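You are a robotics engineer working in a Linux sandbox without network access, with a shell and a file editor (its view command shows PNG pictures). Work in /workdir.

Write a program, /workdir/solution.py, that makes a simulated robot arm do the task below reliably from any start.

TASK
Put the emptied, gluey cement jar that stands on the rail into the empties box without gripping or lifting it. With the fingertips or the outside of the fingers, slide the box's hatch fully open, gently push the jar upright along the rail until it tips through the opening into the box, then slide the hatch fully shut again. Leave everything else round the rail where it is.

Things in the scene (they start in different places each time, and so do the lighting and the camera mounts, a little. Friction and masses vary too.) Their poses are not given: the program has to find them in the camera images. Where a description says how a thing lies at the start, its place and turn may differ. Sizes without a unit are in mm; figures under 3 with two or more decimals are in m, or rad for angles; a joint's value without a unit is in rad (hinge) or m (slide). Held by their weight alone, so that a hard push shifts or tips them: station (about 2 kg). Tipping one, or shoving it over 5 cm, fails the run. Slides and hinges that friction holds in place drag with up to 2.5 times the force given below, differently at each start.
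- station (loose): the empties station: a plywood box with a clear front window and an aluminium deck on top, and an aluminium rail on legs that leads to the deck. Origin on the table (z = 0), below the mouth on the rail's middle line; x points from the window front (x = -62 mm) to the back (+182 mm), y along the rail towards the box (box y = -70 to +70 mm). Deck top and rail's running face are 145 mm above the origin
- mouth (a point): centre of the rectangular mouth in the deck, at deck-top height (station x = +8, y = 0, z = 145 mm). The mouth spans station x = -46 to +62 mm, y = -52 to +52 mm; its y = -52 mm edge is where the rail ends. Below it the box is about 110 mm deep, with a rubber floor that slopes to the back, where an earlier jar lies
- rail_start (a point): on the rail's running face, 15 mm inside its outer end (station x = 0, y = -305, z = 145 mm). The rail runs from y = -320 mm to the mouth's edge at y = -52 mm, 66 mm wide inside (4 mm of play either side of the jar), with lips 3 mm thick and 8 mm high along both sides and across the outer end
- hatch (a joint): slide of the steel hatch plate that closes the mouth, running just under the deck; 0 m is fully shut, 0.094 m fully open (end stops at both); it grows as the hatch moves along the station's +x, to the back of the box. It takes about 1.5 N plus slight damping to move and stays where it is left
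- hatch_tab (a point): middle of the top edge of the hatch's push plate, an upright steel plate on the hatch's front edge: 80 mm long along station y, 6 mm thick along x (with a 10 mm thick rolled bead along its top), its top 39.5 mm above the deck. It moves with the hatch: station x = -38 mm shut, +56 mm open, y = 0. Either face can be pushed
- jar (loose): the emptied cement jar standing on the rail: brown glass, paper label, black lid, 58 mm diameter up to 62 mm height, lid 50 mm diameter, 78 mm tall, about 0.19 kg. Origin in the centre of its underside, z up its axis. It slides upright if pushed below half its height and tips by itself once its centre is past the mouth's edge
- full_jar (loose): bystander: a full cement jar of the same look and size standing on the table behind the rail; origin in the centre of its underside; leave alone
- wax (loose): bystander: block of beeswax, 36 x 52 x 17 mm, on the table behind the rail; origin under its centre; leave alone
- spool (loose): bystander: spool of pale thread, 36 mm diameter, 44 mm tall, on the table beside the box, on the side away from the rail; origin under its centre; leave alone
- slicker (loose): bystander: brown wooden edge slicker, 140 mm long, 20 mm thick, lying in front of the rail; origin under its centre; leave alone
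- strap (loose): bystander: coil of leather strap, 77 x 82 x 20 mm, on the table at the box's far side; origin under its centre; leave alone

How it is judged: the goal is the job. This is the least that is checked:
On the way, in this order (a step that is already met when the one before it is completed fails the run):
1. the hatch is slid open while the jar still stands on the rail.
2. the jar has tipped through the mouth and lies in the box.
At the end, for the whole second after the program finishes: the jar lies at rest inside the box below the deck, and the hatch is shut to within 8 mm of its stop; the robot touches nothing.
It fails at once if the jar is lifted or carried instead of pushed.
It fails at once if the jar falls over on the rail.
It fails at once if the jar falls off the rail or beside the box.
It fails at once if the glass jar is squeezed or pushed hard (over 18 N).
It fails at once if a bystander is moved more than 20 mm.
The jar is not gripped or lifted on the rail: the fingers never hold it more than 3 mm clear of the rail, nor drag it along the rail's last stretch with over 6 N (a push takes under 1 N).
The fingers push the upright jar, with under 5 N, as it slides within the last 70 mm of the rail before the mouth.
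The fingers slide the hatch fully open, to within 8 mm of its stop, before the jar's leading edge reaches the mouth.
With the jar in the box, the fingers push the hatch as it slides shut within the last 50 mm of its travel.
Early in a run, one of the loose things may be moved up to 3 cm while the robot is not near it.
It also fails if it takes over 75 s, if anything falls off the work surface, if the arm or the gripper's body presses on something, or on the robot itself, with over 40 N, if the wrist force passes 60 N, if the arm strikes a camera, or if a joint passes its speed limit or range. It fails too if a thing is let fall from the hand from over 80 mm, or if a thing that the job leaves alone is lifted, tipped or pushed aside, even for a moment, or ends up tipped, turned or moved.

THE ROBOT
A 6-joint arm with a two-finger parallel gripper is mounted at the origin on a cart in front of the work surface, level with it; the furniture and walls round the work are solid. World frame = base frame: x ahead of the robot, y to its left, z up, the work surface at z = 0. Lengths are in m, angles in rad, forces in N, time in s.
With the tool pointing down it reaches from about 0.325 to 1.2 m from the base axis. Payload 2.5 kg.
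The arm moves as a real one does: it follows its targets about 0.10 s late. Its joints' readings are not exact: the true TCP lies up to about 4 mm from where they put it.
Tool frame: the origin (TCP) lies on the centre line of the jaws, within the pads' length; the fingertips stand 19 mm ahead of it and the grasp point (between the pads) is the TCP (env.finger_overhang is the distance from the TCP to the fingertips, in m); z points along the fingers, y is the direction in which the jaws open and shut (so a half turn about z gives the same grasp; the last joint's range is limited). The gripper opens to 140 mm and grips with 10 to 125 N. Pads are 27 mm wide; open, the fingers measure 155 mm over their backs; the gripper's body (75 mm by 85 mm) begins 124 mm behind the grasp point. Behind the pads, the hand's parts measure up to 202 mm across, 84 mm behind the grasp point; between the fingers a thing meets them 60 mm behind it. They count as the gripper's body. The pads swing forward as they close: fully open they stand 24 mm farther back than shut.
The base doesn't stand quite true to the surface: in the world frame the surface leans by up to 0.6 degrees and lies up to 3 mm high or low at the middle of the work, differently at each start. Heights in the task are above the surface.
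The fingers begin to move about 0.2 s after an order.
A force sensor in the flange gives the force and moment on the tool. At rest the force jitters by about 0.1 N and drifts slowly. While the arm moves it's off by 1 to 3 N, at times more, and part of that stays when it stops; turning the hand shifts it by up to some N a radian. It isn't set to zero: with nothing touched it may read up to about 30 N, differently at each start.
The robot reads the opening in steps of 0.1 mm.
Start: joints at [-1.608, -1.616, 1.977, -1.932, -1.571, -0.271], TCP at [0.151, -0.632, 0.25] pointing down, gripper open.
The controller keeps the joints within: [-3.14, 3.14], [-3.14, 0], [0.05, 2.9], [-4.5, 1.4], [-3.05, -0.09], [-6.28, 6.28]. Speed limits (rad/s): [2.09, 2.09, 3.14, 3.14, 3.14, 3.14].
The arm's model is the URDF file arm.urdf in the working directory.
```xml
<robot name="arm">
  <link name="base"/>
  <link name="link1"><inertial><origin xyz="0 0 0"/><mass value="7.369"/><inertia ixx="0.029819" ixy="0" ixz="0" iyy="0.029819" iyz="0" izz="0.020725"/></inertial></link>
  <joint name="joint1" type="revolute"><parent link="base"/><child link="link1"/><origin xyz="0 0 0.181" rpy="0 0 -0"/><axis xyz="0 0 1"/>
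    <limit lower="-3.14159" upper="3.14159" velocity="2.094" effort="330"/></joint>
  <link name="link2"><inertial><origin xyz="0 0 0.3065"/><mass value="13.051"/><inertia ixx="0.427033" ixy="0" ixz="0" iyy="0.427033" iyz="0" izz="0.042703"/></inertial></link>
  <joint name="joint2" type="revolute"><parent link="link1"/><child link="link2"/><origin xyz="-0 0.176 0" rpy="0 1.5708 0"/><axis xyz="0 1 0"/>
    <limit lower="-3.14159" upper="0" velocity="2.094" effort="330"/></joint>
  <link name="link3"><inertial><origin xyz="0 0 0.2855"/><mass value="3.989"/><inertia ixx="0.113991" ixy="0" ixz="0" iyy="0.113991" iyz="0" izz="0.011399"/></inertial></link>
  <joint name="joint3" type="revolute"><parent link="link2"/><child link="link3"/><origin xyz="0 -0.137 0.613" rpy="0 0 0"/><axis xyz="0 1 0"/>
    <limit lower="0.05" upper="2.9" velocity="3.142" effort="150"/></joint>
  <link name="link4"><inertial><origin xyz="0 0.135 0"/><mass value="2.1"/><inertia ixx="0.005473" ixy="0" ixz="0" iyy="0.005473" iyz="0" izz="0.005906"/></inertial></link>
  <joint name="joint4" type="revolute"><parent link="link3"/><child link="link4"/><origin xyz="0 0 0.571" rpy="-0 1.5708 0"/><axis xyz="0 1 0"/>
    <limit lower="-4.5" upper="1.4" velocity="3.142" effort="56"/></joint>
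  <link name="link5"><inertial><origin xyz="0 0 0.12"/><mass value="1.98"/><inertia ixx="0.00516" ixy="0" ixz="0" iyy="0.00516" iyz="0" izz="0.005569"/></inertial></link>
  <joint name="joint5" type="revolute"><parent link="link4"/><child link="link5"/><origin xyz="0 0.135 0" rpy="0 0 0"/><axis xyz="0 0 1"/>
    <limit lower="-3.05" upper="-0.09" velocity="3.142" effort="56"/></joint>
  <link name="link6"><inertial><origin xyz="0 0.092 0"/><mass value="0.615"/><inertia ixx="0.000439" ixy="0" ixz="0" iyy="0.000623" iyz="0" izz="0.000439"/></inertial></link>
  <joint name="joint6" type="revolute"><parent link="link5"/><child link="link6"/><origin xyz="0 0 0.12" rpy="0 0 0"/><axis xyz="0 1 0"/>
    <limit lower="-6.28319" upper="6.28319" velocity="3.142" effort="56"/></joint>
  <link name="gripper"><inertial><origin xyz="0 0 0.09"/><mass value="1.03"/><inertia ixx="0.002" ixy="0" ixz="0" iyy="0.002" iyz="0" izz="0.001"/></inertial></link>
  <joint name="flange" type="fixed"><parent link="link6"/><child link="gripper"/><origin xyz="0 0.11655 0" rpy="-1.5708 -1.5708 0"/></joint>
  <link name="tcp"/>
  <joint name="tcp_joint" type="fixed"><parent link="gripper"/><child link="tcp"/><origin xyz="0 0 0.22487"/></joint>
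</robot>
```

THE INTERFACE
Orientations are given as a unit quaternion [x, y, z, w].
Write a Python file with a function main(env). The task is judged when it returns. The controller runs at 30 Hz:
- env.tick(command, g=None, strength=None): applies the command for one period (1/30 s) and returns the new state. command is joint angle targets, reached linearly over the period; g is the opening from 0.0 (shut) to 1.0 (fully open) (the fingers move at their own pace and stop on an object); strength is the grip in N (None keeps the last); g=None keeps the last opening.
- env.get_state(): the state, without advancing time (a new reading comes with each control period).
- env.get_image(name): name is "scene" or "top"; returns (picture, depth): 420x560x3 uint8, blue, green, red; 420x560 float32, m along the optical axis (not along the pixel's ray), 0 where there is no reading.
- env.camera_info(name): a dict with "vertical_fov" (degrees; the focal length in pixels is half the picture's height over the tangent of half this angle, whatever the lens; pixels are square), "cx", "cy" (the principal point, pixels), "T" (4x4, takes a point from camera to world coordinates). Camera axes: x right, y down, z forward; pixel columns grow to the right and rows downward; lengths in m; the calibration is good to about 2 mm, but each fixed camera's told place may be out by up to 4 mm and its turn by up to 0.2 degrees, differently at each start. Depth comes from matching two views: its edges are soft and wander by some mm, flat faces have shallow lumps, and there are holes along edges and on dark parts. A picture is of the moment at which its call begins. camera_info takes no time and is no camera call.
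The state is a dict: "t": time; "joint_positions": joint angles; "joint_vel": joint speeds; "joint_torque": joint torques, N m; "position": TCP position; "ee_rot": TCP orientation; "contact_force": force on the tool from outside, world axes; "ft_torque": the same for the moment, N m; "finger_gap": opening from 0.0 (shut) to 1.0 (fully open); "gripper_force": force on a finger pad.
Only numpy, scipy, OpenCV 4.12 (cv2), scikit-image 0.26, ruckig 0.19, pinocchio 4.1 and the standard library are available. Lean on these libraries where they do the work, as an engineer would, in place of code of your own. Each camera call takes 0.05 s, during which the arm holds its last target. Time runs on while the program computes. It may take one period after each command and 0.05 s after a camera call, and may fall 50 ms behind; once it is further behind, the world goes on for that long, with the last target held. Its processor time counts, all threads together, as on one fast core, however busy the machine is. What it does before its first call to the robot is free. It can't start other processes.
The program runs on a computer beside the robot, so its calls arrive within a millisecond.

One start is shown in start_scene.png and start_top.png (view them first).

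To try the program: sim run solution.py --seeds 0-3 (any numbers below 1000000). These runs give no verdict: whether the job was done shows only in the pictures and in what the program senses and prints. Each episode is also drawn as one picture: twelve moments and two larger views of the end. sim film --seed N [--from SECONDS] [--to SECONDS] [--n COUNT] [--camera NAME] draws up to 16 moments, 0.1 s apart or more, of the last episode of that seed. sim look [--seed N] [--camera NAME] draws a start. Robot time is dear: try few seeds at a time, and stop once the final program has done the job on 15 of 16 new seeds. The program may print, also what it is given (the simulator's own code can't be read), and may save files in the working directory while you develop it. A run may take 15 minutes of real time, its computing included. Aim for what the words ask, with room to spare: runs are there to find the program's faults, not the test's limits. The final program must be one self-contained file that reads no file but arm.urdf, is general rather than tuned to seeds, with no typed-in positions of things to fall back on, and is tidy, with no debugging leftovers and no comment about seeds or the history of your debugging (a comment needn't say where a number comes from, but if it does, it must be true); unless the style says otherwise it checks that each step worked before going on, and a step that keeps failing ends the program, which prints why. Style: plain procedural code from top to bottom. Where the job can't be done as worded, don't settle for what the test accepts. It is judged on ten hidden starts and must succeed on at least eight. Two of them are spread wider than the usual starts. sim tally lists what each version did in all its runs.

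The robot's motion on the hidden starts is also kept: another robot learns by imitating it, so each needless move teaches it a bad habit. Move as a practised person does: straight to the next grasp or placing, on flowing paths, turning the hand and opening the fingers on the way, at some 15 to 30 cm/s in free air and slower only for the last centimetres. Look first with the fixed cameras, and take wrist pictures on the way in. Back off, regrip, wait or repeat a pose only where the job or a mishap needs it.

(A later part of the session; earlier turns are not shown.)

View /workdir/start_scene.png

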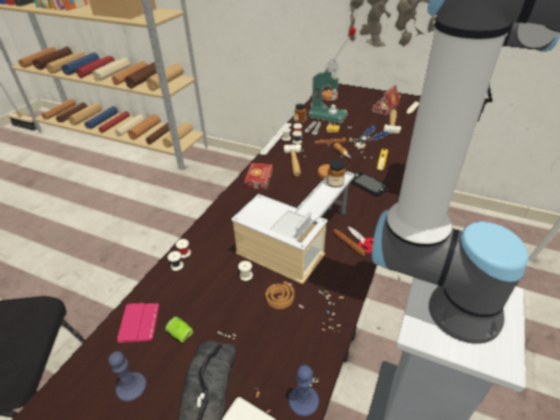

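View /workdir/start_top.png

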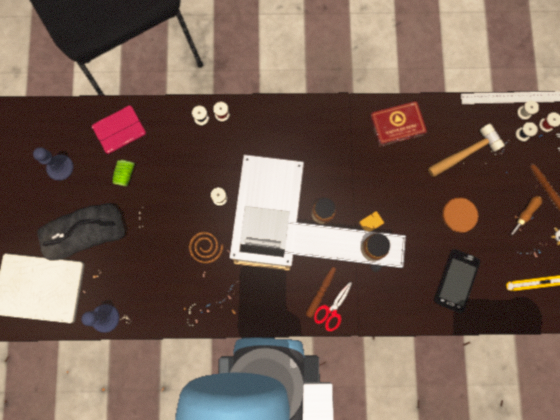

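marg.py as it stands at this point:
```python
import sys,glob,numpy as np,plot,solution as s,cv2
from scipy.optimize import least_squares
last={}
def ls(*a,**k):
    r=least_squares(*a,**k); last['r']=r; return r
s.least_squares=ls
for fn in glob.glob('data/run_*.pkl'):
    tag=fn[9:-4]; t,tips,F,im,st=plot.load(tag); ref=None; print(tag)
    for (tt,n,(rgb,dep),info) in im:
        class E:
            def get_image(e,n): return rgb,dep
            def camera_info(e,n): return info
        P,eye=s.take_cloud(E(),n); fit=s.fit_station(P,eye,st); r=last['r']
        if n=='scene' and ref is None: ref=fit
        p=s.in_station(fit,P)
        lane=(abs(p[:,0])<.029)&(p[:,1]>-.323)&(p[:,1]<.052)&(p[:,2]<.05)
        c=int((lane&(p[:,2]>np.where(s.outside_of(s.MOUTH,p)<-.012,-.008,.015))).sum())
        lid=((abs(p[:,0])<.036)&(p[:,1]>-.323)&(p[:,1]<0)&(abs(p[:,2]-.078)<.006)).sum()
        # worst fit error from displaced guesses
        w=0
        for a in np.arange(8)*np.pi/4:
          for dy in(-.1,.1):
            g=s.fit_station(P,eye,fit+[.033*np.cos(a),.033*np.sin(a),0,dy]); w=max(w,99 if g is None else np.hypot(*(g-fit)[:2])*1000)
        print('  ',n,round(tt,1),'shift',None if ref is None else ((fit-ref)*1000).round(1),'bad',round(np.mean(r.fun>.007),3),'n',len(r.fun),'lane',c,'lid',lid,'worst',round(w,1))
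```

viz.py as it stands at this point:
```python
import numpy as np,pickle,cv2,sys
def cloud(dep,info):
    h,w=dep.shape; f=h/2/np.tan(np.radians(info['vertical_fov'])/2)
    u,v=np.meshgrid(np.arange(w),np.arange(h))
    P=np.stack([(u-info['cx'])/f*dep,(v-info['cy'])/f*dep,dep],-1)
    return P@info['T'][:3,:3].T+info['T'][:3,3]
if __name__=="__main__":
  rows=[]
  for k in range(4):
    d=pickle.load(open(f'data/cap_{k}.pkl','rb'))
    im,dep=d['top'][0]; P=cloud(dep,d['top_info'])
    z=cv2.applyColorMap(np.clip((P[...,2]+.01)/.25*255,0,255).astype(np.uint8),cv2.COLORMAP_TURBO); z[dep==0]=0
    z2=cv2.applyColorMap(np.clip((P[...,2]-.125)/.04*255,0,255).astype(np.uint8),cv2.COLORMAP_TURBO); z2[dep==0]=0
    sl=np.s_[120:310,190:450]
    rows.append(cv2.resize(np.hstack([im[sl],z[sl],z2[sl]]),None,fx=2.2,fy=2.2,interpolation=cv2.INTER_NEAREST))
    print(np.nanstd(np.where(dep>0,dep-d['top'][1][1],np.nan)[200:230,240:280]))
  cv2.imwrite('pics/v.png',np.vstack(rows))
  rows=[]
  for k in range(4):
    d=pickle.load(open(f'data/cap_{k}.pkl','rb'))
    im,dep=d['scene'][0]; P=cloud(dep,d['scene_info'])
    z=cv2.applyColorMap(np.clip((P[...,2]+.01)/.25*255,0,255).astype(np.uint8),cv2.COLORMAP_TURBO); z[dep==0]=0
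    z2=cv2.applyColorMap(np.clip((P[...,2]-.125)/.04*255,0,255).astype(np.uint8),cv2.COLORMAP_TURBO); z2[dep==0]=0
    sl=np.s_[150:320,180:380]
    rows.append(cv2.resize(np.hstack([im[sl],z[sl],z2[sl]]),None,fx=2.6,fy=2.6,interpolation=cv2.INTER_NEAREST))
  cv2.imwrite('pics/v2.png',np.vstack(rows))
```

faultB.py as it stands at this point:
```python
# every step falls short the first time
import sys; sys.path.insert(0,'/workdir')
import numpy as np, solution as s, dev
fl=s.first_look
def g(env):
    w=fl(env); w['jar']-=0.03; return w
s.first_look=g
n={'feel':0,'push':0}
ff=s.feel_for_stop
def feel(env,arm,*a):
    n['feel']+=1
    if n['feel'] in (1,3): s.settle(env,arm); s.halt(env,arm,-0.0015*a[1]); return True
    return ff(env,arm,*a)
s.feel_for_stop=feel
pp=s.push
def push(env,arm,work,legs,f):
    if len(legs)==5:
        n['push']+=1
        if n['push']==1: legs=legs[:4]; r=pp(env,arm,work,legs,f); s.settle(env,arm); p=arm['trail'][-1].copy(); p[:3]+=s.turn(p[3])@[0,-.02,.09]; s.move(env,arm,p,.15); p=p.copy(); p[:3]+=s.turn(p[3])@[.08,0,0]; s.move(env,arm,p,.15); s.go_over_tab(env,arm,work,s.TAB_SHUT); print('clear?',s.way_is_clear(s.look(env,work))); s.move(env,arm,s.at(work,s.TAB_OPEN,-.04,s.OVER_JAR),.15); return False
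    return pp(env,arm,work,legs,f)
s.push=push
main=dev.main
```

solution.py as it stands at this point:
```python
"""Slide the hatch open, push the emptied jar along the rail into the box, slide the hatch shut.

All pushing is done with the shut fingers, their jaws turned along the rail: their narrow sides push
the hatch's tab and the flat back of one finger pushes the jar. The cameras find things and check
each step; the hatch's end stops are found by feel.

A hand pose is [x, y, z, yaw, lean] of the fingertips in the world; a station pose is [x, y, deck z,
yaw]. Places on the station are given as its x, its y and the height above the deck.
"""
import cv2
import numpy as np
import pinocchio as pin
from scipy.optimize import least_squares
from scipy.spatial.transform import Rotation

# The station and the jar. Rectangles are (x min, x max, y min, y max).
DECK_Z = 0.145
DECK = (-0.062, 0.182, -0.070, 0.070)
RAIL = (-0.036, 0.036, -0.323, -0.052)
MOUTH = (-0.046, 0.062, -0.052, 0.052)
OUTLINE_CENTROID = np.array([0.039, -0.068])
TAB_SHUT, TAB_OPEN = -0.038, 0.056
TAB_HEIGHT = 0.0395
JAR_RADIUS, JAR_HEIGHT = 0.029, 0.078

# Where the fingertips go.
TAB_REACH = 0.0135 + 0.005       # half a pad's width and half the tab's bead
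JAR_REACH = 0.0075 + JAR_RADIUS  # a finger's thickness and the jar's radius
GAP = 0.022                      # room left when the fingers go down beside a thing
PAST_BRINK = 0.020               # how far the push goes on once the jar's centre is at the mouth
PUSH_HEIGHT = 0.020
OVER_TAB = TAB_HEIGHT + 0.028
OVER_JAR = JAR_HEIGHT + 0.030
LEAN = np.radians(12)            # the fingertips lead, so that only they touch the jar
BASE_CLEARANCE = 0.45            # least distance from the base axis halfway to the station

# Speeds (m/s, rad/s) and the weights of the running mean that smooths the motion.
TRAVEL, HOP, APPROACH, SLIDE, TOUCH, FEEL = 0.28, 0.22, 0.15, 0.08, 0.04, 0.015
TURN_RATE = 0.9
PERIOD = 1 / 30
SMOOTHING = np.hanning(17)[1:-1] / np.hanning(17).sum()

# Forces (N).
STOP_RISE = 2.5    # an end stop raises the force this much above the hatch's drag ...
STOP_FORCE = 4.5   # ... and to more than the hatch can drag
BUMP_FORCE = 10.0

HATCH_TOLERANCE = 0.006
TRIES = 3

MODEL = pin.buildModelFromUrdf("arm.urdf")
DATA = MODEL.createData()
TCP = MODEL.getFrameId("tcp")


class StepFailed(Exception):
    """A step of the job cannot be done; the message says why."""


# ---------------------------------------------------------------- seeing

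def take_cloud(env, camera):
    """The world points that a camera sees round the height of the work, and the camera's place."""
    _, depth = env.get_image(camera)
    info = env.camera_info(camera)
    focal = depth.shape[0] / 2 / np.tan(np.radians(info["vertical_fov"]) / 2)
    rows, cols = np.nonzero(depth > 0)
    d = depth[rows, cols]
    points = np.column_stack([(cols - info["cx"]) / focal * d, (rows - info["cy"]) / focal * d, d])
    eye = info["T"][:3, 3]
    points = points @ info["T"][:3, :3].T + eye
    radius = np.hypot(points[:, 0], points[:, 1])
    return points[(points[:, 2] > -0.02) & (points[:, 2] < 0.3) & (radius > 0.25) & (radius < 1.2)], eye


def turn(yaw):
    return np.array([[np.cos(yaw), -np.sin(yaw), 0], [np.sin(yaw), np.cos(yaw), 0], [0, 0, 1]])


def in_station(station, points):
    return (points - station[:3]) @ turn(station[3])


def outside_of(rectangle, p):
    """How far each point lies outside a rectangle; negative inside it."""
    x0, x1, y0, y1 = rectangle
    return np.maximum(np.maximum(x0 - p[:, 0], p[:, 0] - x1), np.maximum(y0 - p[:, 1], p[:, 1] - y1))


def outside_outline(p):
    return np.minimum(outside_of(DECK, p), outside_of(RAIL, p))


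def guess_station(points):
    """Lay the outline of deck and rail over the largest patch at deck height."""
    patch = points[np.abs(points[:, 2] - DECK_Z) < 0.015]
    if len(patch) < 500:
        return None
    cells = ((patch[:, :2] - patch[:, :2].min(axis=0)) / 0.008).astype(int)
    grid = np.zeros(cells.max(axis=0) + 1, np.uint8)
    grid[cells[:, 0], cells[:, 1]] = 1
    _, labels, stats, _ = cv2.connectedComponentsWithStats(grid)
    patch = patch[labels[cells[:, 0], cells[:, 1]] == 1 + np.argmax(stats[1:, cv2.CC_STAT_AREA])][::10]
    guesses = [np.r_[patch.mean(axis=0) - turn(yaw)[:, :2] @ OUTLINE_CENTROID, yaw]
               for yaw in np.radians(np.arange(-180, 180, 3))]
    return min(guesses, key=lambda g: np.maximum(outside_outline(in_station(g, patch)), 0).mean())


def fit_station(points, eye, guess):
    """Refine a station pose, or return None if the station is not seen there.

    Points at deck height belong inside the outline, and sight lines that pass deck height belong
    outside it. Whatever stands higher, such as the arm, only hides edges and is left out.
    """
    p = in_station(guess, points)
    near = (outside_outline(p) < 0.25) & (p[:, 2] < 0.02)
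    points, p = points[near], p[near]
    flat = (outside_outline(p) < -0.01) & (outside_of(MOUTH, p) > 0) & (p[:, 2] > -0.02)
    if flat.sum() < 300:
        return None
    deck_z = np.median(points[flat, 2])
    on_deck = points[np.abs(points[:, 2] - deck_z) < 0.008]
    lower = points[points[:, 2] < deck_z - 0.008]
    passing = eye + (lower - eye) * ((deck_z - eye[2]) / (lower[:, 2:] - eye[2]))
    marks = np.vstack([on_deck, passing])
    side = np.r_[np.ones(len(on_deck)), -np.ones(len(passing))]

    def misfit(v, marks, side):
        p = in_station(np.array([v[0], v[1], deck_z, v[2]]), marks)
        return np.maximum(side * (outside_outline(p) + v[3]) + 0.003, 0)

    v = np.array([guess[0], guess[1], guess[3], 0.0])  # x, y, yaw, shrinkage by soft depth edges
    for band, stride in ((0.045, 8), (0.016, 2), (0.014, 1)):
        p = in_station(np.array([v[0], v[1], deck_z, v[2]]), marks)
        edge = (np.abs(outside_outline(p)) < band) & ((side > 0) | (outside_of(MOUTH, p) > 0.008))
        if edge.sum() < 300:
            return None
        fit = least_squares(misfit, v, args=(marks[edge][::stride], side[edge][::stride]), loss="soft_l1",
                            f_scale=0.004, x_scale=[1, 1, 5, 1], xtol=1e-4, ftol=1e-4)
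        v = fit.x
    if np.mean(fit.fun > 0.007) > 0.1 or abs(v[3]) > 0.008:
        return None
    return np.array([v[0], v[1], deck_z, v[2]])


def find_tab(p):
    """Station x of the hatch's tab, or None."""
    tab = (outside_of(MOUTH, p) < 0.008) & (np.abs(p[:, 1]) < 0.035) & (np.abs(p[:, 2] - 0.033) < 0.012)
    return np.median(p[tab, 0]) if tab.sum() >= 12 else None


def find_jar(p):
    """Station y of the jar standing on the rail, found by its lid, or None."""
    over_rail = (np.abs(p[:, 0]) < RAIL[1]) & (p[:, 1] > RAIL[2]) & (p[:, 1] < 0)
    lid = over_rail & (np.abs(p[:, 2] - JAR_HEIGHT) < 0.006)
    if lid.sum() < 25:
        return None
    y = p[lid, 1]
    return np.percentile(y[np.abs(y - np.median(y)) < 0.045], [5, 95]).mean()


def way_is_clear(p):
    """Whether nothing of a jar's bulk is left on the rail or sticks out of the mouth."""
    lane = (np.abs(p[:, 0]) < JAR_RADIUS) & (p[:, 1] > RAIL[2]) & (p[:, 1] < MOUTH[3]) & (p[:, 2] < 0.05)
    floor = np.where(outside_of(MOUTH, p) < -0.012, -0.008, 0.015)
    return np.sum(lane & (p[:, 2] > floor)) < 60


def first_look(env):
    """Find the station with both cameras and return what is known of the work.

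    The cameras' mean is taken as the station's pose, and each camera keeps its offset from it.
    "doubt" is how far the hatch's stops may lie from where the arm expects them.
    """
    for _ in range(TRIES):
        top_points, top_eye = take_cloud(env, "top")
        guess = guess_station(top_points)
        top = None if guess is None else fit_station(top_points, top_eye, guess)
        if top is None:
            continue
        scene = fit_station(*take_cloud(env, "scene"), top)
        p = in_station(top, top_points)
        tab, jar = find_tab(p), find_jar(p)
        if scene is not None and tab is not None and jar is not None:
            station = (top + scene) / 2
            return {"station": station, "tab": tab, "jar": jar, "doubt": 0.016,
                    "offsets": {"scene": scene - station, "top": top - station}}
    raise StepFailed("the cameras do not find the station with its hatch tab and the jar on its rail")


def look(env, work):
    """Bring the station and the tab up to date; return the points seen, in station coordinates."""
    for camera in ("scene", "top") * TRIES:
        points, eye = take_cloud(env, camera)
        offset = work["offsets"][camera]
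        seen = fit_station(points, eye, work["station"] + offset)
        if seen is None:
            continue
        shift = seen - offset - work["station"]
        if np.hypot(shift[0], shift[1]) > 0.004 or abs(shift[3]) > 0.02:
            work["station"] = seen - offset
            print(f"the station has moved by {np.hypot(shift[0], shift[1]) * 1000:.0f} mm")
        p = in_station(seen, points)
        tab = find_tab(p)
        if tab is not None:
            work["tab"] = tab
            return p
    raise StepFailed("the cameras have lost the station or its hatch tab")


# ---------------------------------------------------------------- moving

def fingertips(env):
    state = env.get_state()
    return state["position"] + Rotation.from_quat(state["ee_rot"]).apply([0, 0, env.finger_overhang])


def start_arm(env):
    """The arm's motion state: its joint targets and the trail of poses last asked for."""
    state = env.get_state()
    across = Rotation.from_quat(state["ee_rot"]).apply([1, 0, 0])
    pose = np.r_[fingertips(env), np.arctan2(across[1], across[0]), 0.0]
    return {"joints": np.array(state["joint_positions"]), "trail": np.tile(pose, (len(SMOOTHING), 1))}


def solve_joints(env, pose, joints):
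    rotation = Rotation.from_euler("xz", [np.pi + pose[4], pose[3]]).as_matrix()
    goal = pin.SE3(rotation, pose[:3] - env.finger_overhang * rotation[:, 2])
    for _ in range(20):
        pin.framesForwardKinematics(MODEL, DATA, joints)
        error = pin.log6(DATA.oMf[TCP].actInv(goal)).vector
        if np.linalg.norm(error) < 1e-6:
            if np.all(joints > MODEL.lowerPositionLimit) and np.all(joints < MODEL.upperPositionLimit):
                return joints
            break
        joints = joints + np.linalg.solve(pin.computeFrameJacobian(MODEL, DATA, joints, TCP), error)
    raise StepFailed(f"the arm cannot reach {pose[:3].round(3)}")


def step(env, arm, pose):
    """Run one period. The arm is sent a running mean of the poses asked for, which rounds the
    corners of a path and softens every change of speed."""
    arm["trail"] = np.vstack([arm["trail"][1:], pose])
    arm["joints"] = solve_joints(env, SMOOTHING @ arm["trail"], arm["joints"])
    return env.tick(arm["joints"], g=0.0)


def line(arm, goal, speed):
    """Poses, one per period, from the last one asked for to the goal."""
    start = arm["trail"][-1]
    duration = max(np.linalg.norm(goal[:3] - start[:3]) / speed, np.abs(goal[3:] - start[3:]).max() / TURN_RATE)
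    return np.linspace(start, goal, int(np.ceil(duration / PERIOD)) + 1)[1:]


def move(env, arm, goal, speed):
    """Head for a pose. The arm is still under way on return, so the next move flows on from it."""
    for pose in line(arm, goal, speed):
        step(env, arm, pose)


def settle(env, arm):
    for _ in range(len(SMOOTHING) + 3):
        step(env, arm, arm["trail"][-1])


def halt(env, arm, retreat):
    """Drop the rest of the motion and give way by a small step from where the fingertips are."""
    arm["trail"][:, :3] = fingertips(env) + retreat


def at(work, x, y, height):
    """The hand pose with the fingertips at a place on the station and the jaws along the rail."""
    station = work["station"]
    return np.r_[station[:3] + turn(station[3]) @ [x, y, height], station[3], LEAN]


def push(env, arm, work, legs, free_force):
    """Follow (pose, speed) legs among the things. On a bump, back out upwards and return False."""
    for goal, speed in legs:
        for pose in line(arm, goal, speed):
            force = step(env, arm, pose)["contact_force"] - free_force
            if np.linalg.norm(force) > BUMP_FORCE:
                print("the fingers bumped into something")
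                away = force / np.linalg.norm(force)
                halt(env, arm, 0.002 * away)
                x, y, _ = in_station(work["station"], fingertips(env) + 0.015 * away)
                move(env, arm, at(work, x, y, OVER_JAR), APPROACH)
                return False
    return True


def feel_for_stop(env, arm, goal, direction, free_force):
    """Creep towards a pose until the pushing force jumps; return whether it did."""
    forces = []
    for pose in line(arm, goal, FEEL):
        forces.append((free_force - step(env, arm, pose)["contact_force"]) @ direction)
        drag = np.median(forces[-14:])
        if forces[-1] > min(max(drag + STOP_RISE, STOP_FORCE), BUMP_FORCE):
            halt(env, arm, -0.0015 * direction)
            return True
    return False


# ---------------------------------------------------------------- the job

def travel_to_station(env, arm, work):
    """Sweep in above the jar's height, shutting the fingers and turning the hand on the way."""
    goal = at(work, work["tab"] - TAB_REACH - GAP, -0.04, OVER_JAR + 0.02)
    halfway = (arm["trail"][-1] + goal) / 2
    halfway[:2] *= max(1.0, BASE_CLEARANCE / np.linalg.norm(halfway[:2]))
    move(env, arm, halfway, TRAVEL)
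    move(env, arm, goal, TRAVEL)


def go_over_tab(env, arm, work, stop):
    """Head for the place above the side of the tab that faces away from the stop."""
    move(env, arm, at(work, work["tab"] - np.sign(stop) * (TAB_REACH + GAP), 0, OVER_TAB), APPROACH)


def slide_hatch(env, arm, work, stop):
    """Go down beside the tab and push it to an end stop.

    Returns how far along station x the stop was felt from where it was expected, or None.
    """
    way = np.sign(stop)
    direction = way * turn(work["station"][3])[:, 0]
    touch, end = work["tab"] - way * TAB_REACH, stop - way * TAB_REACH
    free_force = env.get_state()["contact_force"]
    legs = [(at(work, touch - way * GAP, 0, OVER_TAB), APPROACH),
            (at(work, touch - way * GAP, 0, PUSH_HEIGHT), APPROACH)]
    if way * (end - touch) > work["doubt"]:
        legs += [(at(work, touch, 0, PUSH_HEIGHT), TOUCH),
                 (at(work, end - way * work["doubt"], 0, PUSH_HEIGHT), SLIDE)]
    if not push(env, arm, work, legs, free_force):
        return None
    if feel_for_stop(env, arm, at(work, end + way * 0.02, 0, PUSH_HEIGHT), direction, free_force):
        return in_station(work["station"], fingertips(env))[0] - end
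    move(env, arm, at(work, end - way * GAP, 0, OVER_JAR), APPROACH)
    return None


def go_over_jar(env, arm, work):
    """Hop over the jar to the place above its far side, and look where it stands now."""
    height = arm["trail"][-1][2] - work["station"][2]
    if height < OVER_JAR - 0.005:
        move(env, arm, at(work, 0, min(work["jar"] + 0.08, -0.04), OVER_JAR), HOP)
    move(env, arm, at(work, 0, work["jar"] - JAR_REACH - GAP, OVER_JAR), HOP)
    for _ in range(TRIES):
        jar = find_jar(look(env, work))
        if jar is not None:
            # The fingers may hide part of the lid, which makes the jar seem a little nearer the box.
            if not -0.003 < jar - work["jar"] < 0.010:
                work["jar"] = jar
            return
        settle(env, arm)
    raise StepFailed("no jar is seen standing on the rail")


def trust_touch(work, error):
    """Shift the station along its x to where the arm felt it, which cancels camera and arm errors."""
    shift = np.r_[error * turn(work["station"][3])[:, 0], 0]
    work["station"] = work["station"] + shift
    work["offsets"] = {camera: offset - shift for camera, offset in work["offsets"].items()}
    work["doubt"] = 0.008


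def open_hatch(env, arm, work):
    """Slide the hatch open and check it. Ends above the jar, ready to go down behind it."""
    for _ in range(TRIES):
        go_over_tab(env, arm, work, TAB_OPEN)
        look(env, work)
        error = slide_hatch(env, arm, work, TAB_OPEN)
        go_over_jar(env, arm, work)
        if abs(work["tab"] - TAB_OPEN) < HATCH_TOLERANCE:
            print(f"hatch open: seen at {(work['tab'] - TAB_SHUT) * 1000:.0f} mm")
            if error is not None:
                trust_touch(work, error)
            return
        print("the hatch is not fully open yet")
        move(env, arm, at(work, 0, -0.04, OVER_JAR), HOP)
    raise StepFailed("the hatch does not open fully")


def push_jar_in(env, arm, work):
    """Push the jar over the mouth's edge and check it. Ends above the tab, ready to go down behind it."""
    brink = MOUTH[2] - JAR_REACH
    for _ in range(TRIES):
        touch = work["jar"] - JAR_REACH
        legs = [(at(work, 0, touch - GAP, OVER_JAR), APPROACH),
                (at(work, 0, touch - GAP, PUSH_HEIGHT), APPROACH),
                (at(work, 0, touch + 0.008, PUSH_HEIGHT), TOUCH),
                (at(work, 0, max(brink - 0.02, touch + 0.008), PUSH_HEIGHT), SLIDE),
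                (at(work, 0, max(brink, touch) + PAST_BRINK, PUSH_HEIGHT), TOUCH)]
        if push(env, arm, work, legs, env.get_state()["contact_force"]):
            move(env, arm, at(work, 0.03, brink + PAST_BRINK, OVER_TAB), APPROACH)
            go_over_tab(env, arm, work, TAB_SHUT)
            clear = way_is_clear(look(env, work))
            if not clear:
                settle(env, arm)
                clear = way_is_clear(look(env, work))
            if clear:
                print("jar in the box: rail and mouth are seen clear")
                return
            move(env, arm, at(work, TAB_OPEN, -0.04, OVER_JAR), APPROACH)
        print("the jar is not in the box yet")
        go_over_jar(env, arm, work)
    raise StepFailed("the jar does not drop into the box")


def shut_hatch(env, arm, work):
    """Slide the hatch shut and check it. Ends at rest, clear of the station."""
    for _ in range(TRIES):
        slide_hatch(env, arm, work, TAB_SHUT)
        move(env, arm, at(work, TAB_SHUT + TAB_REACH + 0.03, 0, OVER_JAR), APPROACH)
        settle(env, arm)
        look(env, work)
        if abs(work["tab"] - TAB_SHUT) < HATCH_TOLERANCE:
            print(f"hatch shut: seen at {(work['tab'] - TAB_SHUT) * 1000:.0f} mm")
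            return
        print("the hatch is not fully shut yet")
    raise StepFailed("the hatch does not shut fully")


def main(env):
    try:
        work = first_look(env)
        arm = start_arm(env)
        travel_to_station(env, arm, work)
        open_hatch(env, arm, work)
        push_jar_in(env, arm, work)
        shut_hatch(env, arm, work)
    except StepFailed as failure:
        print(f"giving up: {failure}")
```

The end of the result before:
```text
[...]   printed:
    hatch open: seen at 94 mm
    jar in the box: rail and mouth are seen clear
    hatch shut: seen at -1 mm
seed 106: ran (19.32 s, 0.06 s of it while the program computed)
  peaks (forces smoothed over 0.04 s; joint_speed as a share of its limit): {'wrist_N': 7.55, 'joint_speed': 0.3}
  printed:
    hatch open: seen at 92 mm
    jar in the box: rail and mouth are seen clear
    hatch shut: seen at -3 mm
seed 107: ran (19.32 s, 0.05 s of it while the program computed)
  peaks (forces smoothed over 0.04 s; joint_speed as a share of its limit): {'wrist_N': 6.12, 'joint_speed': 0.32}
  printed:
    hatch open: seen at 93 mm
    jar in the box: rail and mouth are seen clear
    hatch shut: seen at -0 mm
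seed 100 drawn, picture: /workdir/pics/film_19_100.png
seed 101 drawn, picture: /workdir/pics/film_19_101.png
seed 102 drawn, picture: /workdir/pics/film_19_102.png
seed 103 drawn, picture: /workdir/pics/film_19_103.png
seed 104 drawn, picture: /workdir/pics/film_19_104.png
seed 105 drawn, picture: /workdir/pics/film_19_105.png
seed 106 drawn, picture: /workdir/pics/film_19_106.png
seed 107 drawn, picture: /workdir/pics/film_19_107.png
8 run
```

```bash
cd /workdir; python3 -c "
import cv2,numpy as np
a=[cv2.imread(f'pics/film_19_{s}.png') for s in range(100,108)]
a=[cv2.resize(x[740:1060,720:1040],None,fx=1.45,fy=1.45,interpolation=cv2.INTER_CUBIC) for x in a]
cv2.imwrite('pics/v.png',np.vstack([np.hstack(a[:4]),np.hstack(a[4:])]))"
mkdir -p old; mv data/run_* old; sim run dev.py --seeds 100 | sed 's/np.float64//g'; OMP_NUM_THREADS=1 python3 marg.py
```

View /workdir/pics/v.png

```text
seed 100: ran (18.85 s, 0.05 s of it while the program computed)
  peaks (forces smoothed over 0.04 s; joint_speed as a share of its limit): {'wrist_N': 6.89, 'joint_speed': 0.31}
  printed:
       0.15 find_tab ((-28.4), 94)
       0.15 find_jar -205.9
       0.15 first_look (array([ 462.4,   -7.6,  146.6, -216.8]), array([ 0.6, -3.6, -2.1, -5.9]))
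       3.03 find_tab ((-31.3), 98)
       6.77 slide_hatch 6.5
       8.18 find_tab ((55.1), 94)
       8.18 find_jar -201.7
    hatch open: seen at 93 mm
       13.3 find_tab ((55.4), 91)
       13.3 way_is_clear 0
    jar in the box: rail and mouth are seen clear
       16.27 slide_hatch -0.4
       17.55 find_tab ((-39.6), 101)
    hatch shut: seen at -2 mm
    tag 304524
seed 100 drawn, picture: /workdir/pics/film_20_100.png
1 run
304524
   top 0.0 shift None bad 0.001 n 5646 lane 888 lid 311 worst 0.1
   scene 0.1 shift [0. 0. 0. 0.] bad 0.012 n 1947 lane 450 lid 97 worst 1.3
   scene 3.0 shift [ 0.9  0.4 -0.7 -3.3] bad 0.014 n 1911 lane 355 lid 8 worst 1.4
   scene 8.1 shift [  4.    0.5  -0.1 -11.7] bad 0.014 n 1931 lane 153 lid 76 worst 1.1
   scene 13.2 shift [ 1.8 -0.5  0.3  3.3] bad 0.011 n 2043 lane 0 lid 0 worst 1.1
   scene 17.5 shift [ 3.  -0.1 -0.1 -4.7] bad 0.011 n 2121 lane 281 lid 0 worst 0.7
```

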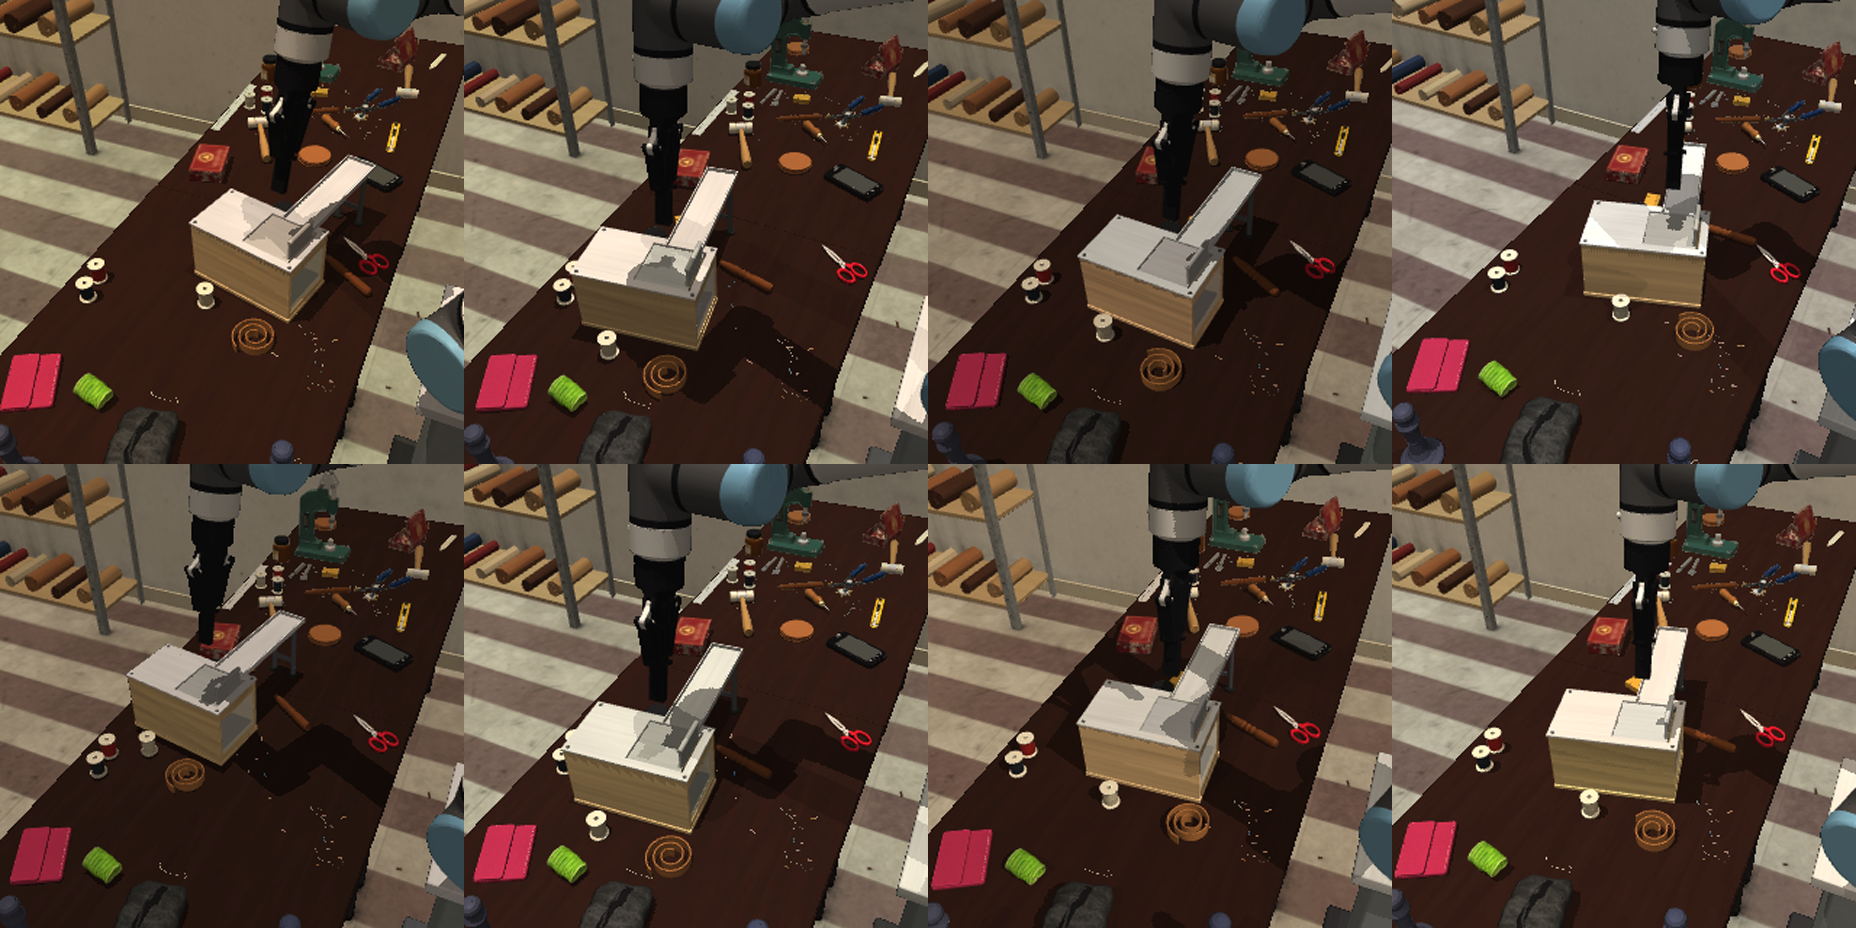

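```bash
cd /workdir; cp old/run_* data/; cat > reg.py <<'E'
import glob,numpy as np,cv2,plot,solution as s
for fn in sorted(glob.glob('data/run_*.pkl')):
    tag=fn[9:-4]; t,tips,F,im,st=plot.load(tag); sc=[x for x in im if x[1]=='scene']; info=sc[0][3]
    def px(p):
        c=np.linalg.inv(info['T'])@np.r_[st[:3]+s.turn(st[3])@p,1]; f=210/np.tan(np.radians(info['vertical_fov']/2))
        return np.array([c[0]/c[2]*f+info['cx'],c[1]/c[2]*f+info['cy']]),c[2]/f*1000
    (u,v),mm=px([.182,.07,-.02]); u=int(u);v=int(v)
    g=[cv2.cvtColor(x[2][0],cv2.COLOR_BGR2GRAY).astype(np.float32)[v-22:v+22,u-18:u+22] for x in sc]
    out=[]
    for b in g[1:]:
        W=cv2.findTransformECC(g[0],b,np.eye(2,3,dtype=np.float32),cv2.MOTION_TRANSLATION)[1]; out.append((W[:,2]*mm).round(1).tolist())
    print(tag,np.round(out,1).tolist())
E
python3 reg.py; python3 plot.py 304524
```

View /workdir/pics/v.png

```text
304524 [[-0.0, -0.0], [-2.2, -1.2], [-1.9, -1.3], [-1.5, -1.1]]
304621 [[-0.0, 0.0], [-0.5, -0.0], [-0.4, -0.1], [0.1, 0.0]]
310754 [[-0.0, -0.0], [-0.3, 0.0], [-0.2, -0.1], [-0.1, 0.0]]
314492 [[-0.0, 0.0], [-0.2, -0.0], [-0.1, -0.1], [0.2, 0.1]]
323338 [[0.1, -0.1], [0.0, -0.1], [0.2, -0.1], [-0.5, -0.2], [-0.3, -0.2], [-0.5, -0.2], [-0.3, -0.4], [-0.2, -0.3], [0.6, 0.1]]
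326777 [[-0.0, -0.0], [-0.3, -0.1], [-0.3, -0.1], [-0.0, -0.0]]
338895 [[-0.0, -0.0], [-0.6, -0.2], [-0.4, -0.2], [-0.0, 0.0]]
340542 [[0.0, -0.0], [-0.7, -0.0], [-0.4, -0.3], [0.3, -0.2]]
```

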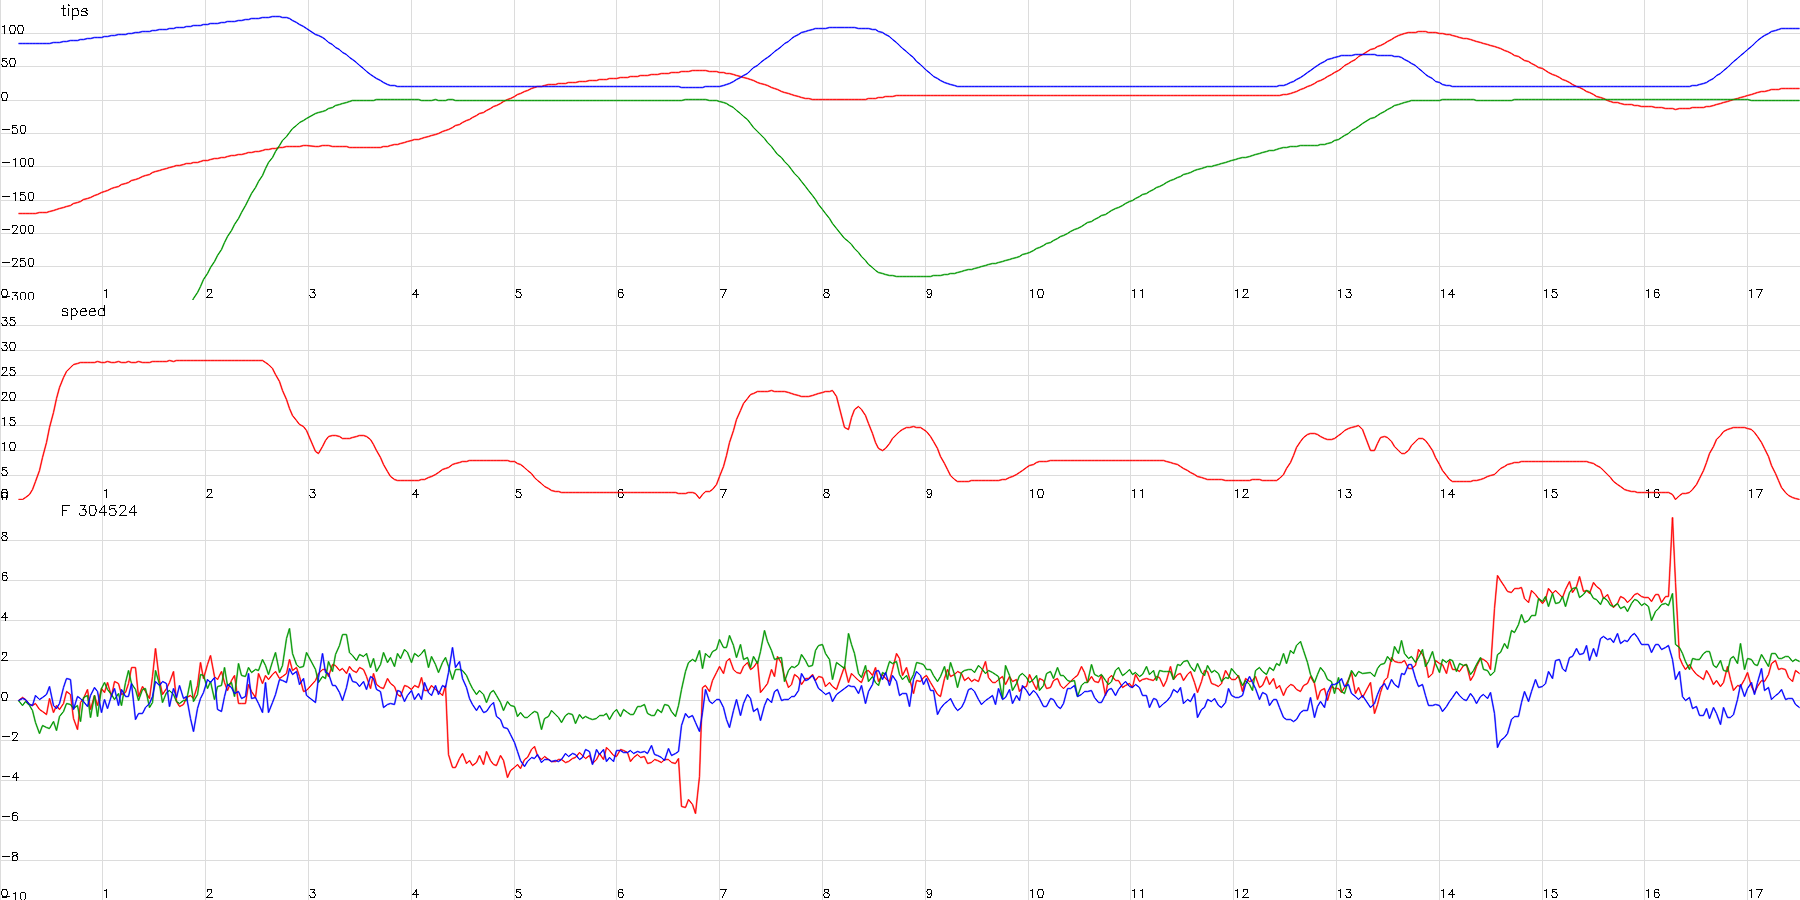

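```bash
cd /workdir; cat > noise.py <<'E'
import glob,numpy as np,plot
allr=[]
for fn in sorted(glob.glob('data/run_*.pkl')):
    tag=fn[9:-4]; t,tips,F,im,st=plot.load(tag)
    v=np.gradient(tips[:,0],t); slow=(abs(abs(v)-.015)<.006)&(abs(tips[:,2]-.02)<.003)&(abs(tips[:,1])<.005)
    idx=np.nonzero(slow)[0]
    for seg in np.split(idx,np.nonzero(np.diff(idx)>1)[0]+1):
        if len(seg)<8: continue
        w=np.sign(v[seg[0]]); ii=range(seg[0]-12,seg[-1]+3)
        r=np.array([-w*(F[i,0]-np.median(F[max(i-13,ii[0]):i+1,0])) for i in ii])
        k=np.argmax(r>1.5); allr+=list(r[12:k-1])
        print(tag,int(w),'decel max',r[:12].max().round(2),'creep max',r[12:k-1].max().round(2),'around stop',r[k-2:k+3].round(1))
print(len(allr),np.std(allr))
E
python3 noise.py
```

```text
304524 1 decel max 0.02 creep max 0.41 around stop [ 0.1 -0.   2.3  2.3  1.9]
304524 -1 decel max 0.42 creep max 0.2 around stop [ 0.   0.   3.9  0.7 -3.1]
304621 1 decel max -0.0 creep max 0.53 around stop [-0.1 -0.1  5.8  3.9 -0.9]
304621 -1 decel max 0.1 creep max 0.61 around stop [ 0.4  0.4  6.   3.  -1.1]
310754 1 decel max 0.14 creep max 0.45 around stop [-0.  -0.6  4.2  1.8 -2.2]
310754 -1 decel max 0.38 creep max 0.48 around stop [ 0.1 -0.1  2.8  1.  -2.3]
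314492 1 decel max 0.06 creep max 0.61 around stop [-0.3  0.1  7.2  6. ]
314492 -1 decel max 0.35 creep max 0.48 around stop [-0.2 -0.2  3.3  2.1 -2.3]
Traceback (most recent call last):
  File "/workdir/noise.py", line 12, in <module>
    print(tag,int(w),'decel max',r[:12].max().round(2),'creep max',r[12:k-1].max().round(2),'around stop',r[k-2:k+3].round(1))
                                                                   ~~~~~~~~~~~~~^^
ValueError: zero-size array to reduction operation maximum which has no identity
```

```bash
cd /workdir; mv data/run_323338.pkl /tmp/; python3 noise.py
```

```text
304524 1 decel max 0.02 creep max 0.41 around stop [ 0.1 -0.   2.3  2.3  1.9]
304524 -1 decel max 0.42 creep max 0.2 around stop [ 0.   0.   3.9  0.7 -3.1]
304621 1 decel max -0.0 creep max 0.53 around stop [-0.1 -0.1  5.8  3.9 -0.9]
304621 -1 decel max 0.1 creep max 0.61 around stop [ 0.4  0.4  6.   3.  -1.1]
310754 1 decel max 0.14 creep max 0.45 around stop [-0.  -0.6  4.2  1.8 -2.2]
310754 -1 decel max 0.38 creep max 0.48 around stop [ 0.1 -0.1  2.8  1.  -2.3]
314492 1 decel max 0.06 creep max 0.61 around stop [-0.3  0.1  7.2  6. ]
314492 -1 decel max 0.35 creep max 0.48 around stop [-0.2 -0.2  3.3  2.1 -2.3]
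326777 1 decel max 0.38 creep max 0.37 around stop [-0.2  0.1  3.8  3.8 -0.5]
326777 -1 decel max 0.42 creep max 0.27 around stop [ 0.   0.1  5.2  2.2 -0.8]
338895 1 decel max 0.43 creep max 0.48 around stop [-0.4 -0.3  2.4  2.7  1.6]
338895 -1 decel max 0.45 creep max 0.43 around stop [ 0.4  0.7  3.7  2.5 -2.8]
340542 1 decel max 0.01 creep max 0.95 around stop [-0.1 -0.   4.5  2.1 -2.3]
340542 -1 decel max 0.17 creep max 0.31 around stop [0.2 0.3 2.2 5.7 2.8]
337 0.23922232086726622
```

```bash
cd /workdir; python3 - <<'E'
s=open('solution.py').read()
def rep(a,b):
    global s
    assert s.count(a)==1,a
    s=s.replace(a,b)
rep('''STOP_RISE = 2.5    # an end stop raises the force this much above the hatch's drag ...
STOP_FORCE = 4.5   # ... and to more than the hatch can drag
''','''STOP_RISE = 1.3    # rise that marks an end stop; small, as the station slips at little more than the drag
MOST_DRAG = 4.5    # more than the hatch can drag
''')
rep('"doubt": 0.016','"doubt": 0.013')
rep('''def feel_for_stop(env, arm, goal, direction, free_force):
    """Creep towards a pose until the pushing force jumps; return whether it did."""
''','''def feel_for_stop(env, arm, goal, direction, free_force, sliding):
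    """Creep towards a pose until the pushing force jumps; return whether it did.

    If the hatch is not sliding yet, the jump on first touching its tab must not pass for the stop.
    """
''')
rep('''        drag = np.median(forces[-14:])
        if forces[-1] > min(max(drag + STOP_RISE, STOP_FORCE), BUMP_FORCE):
''','''        jump = forces[-1] > np.median(forces[-14:]) + STOP_RISE
        if (jump and (sliding or forces[-1] > MOST_DRAG)) or forces[-1] > BUMP_FORCE:
''')
rep("Returns how far along station x the stop was felt from where it was expected, or None.","Returns where the fingertips were when they felt the stop, or None if they did not.")
rep('''    if way * (end - touch) > work["doubt"]:
''','''    far = way * (end - touch) > 2 * work["doubt"]
    if far:
''')
rep('''    if feel_for_stop(env, arm, at(work, end + way * 0.02, 0, PUSH_HEIGHT), direction, free_force):
        return in_station(work["station"], fingertips(env))[0] - end
''','''    limit = at(work, end + way * (work["doubt"] + 0.005), 0, PUSH_HEIGHT)
    if feel_for_stop(env, arm, limit, direction, free_force, sliding=far):
        return fingertips(env)
''')
rep('''def trust_touch(work, error):
    """Shift the station along its x to where the arm felt it, which cancels camera and arm errors."""
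''','''def trust_touch(work, felt):
    """Shift the station along its x to fit the open stop as felt, which cancels camera and arm errors."""
    error = in_station(work["station"], felt)[0] - (TAB_OPEN - TAB_REACH)
''')
rep("error = slide_hatch(","felt = slide_hatch(")
rep('''            if error is not None:
                trust_touch(work, error)''','''            if felt is not None:
                trust_touch(work, felt)''')
open('solution.py','w').write(s)
E
mv data/run_* old/; sim run dev.py --seeds 100 | grep -v find_; python3 reg.py
sed -i 's/def feel(env,arm,\*a):/def feel(env,arm,*a,**k):/; s/return ff(env,arm,\*a)/return ff(env,arm,*a,**k)/' faultB.py; sim run faultB.py --seeds 7 | grep -v find_; python3 reg.py
```

```text
seed 100: ran (18.55 s, 0.05 s of it while the program computed)
  peaks (forces smoothed over 0.04 s; joint_speed as a share of its limit): {'wrist_N': 7.2, 'joint_speed': 0.31}
  printed:
       0.15 first_look (array([ 462.4,   -7.6,  146.6, -216.8]), array([ 0.6, -3.6, -2.1, -5.9]))
       6.47 slide_hatch [503.5 -16.7 166.1]
    hatch open: seen at 93 mm
       12.97 way_is_clear 0
    jar in the box: rail and mouth are seen clear
       15.97 slide_hatch [447.2  -4.2 167.2]
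    hatch shut: seen at -0 mm
    tag 304524
seed 100 drawn, picture: /workdir/pics/film_21_100.png
1 run
304524 [[-0.0, -0.0], [-0.7, -0.3], [-0.5, -0.4], [-0.0, -0.1]]
seed 7: ran (29.73 s, 0.1 s of it while the program computed)
  peaks (forces smoothed over 0.04 s; joint_speed as a share of its limit): {'wrist_N': 8.23, 'joint_speed': 0.28}
  printed:
       0.15 first_look (array([587. ,  29.8, 146.4, -91.8]), array([ 1.4, -0.1,  3.8, -3.5]))
       5.8 slide_hatch [611.2  27.4 166.4]
    the hatch is not fully open yet
       12.33 slide_hatch [628.2  26.  166.4]
    hatch open: seen at 93 mm
       19.1 way_is_clear 158
    clear? False
    the jar is not in the box yet
       24.5 way_is_clear 0
    jar in the box: rail and mouth are seen clear
       27.1 slide_hatch [579.7  30.7 166.6]
    hatch shut: seen at 6 mm
    tag 323967
seed 7 drawn, picture: /workdir/pics/film_22_7.png
1 run
304524 [[-0.0, -0.0], [-0.7, -0.3], [-0.5, -0.4], [-0.0, -0.1]]
323967 [[0.0, 0.0], [0.0, 0.0], [0.0, 0.0], [-0.1, -0.1], [-0.1, -0.1], [-0.0, -0.1], [-0.0, -0.0], [-0.1, -0.0]]
```

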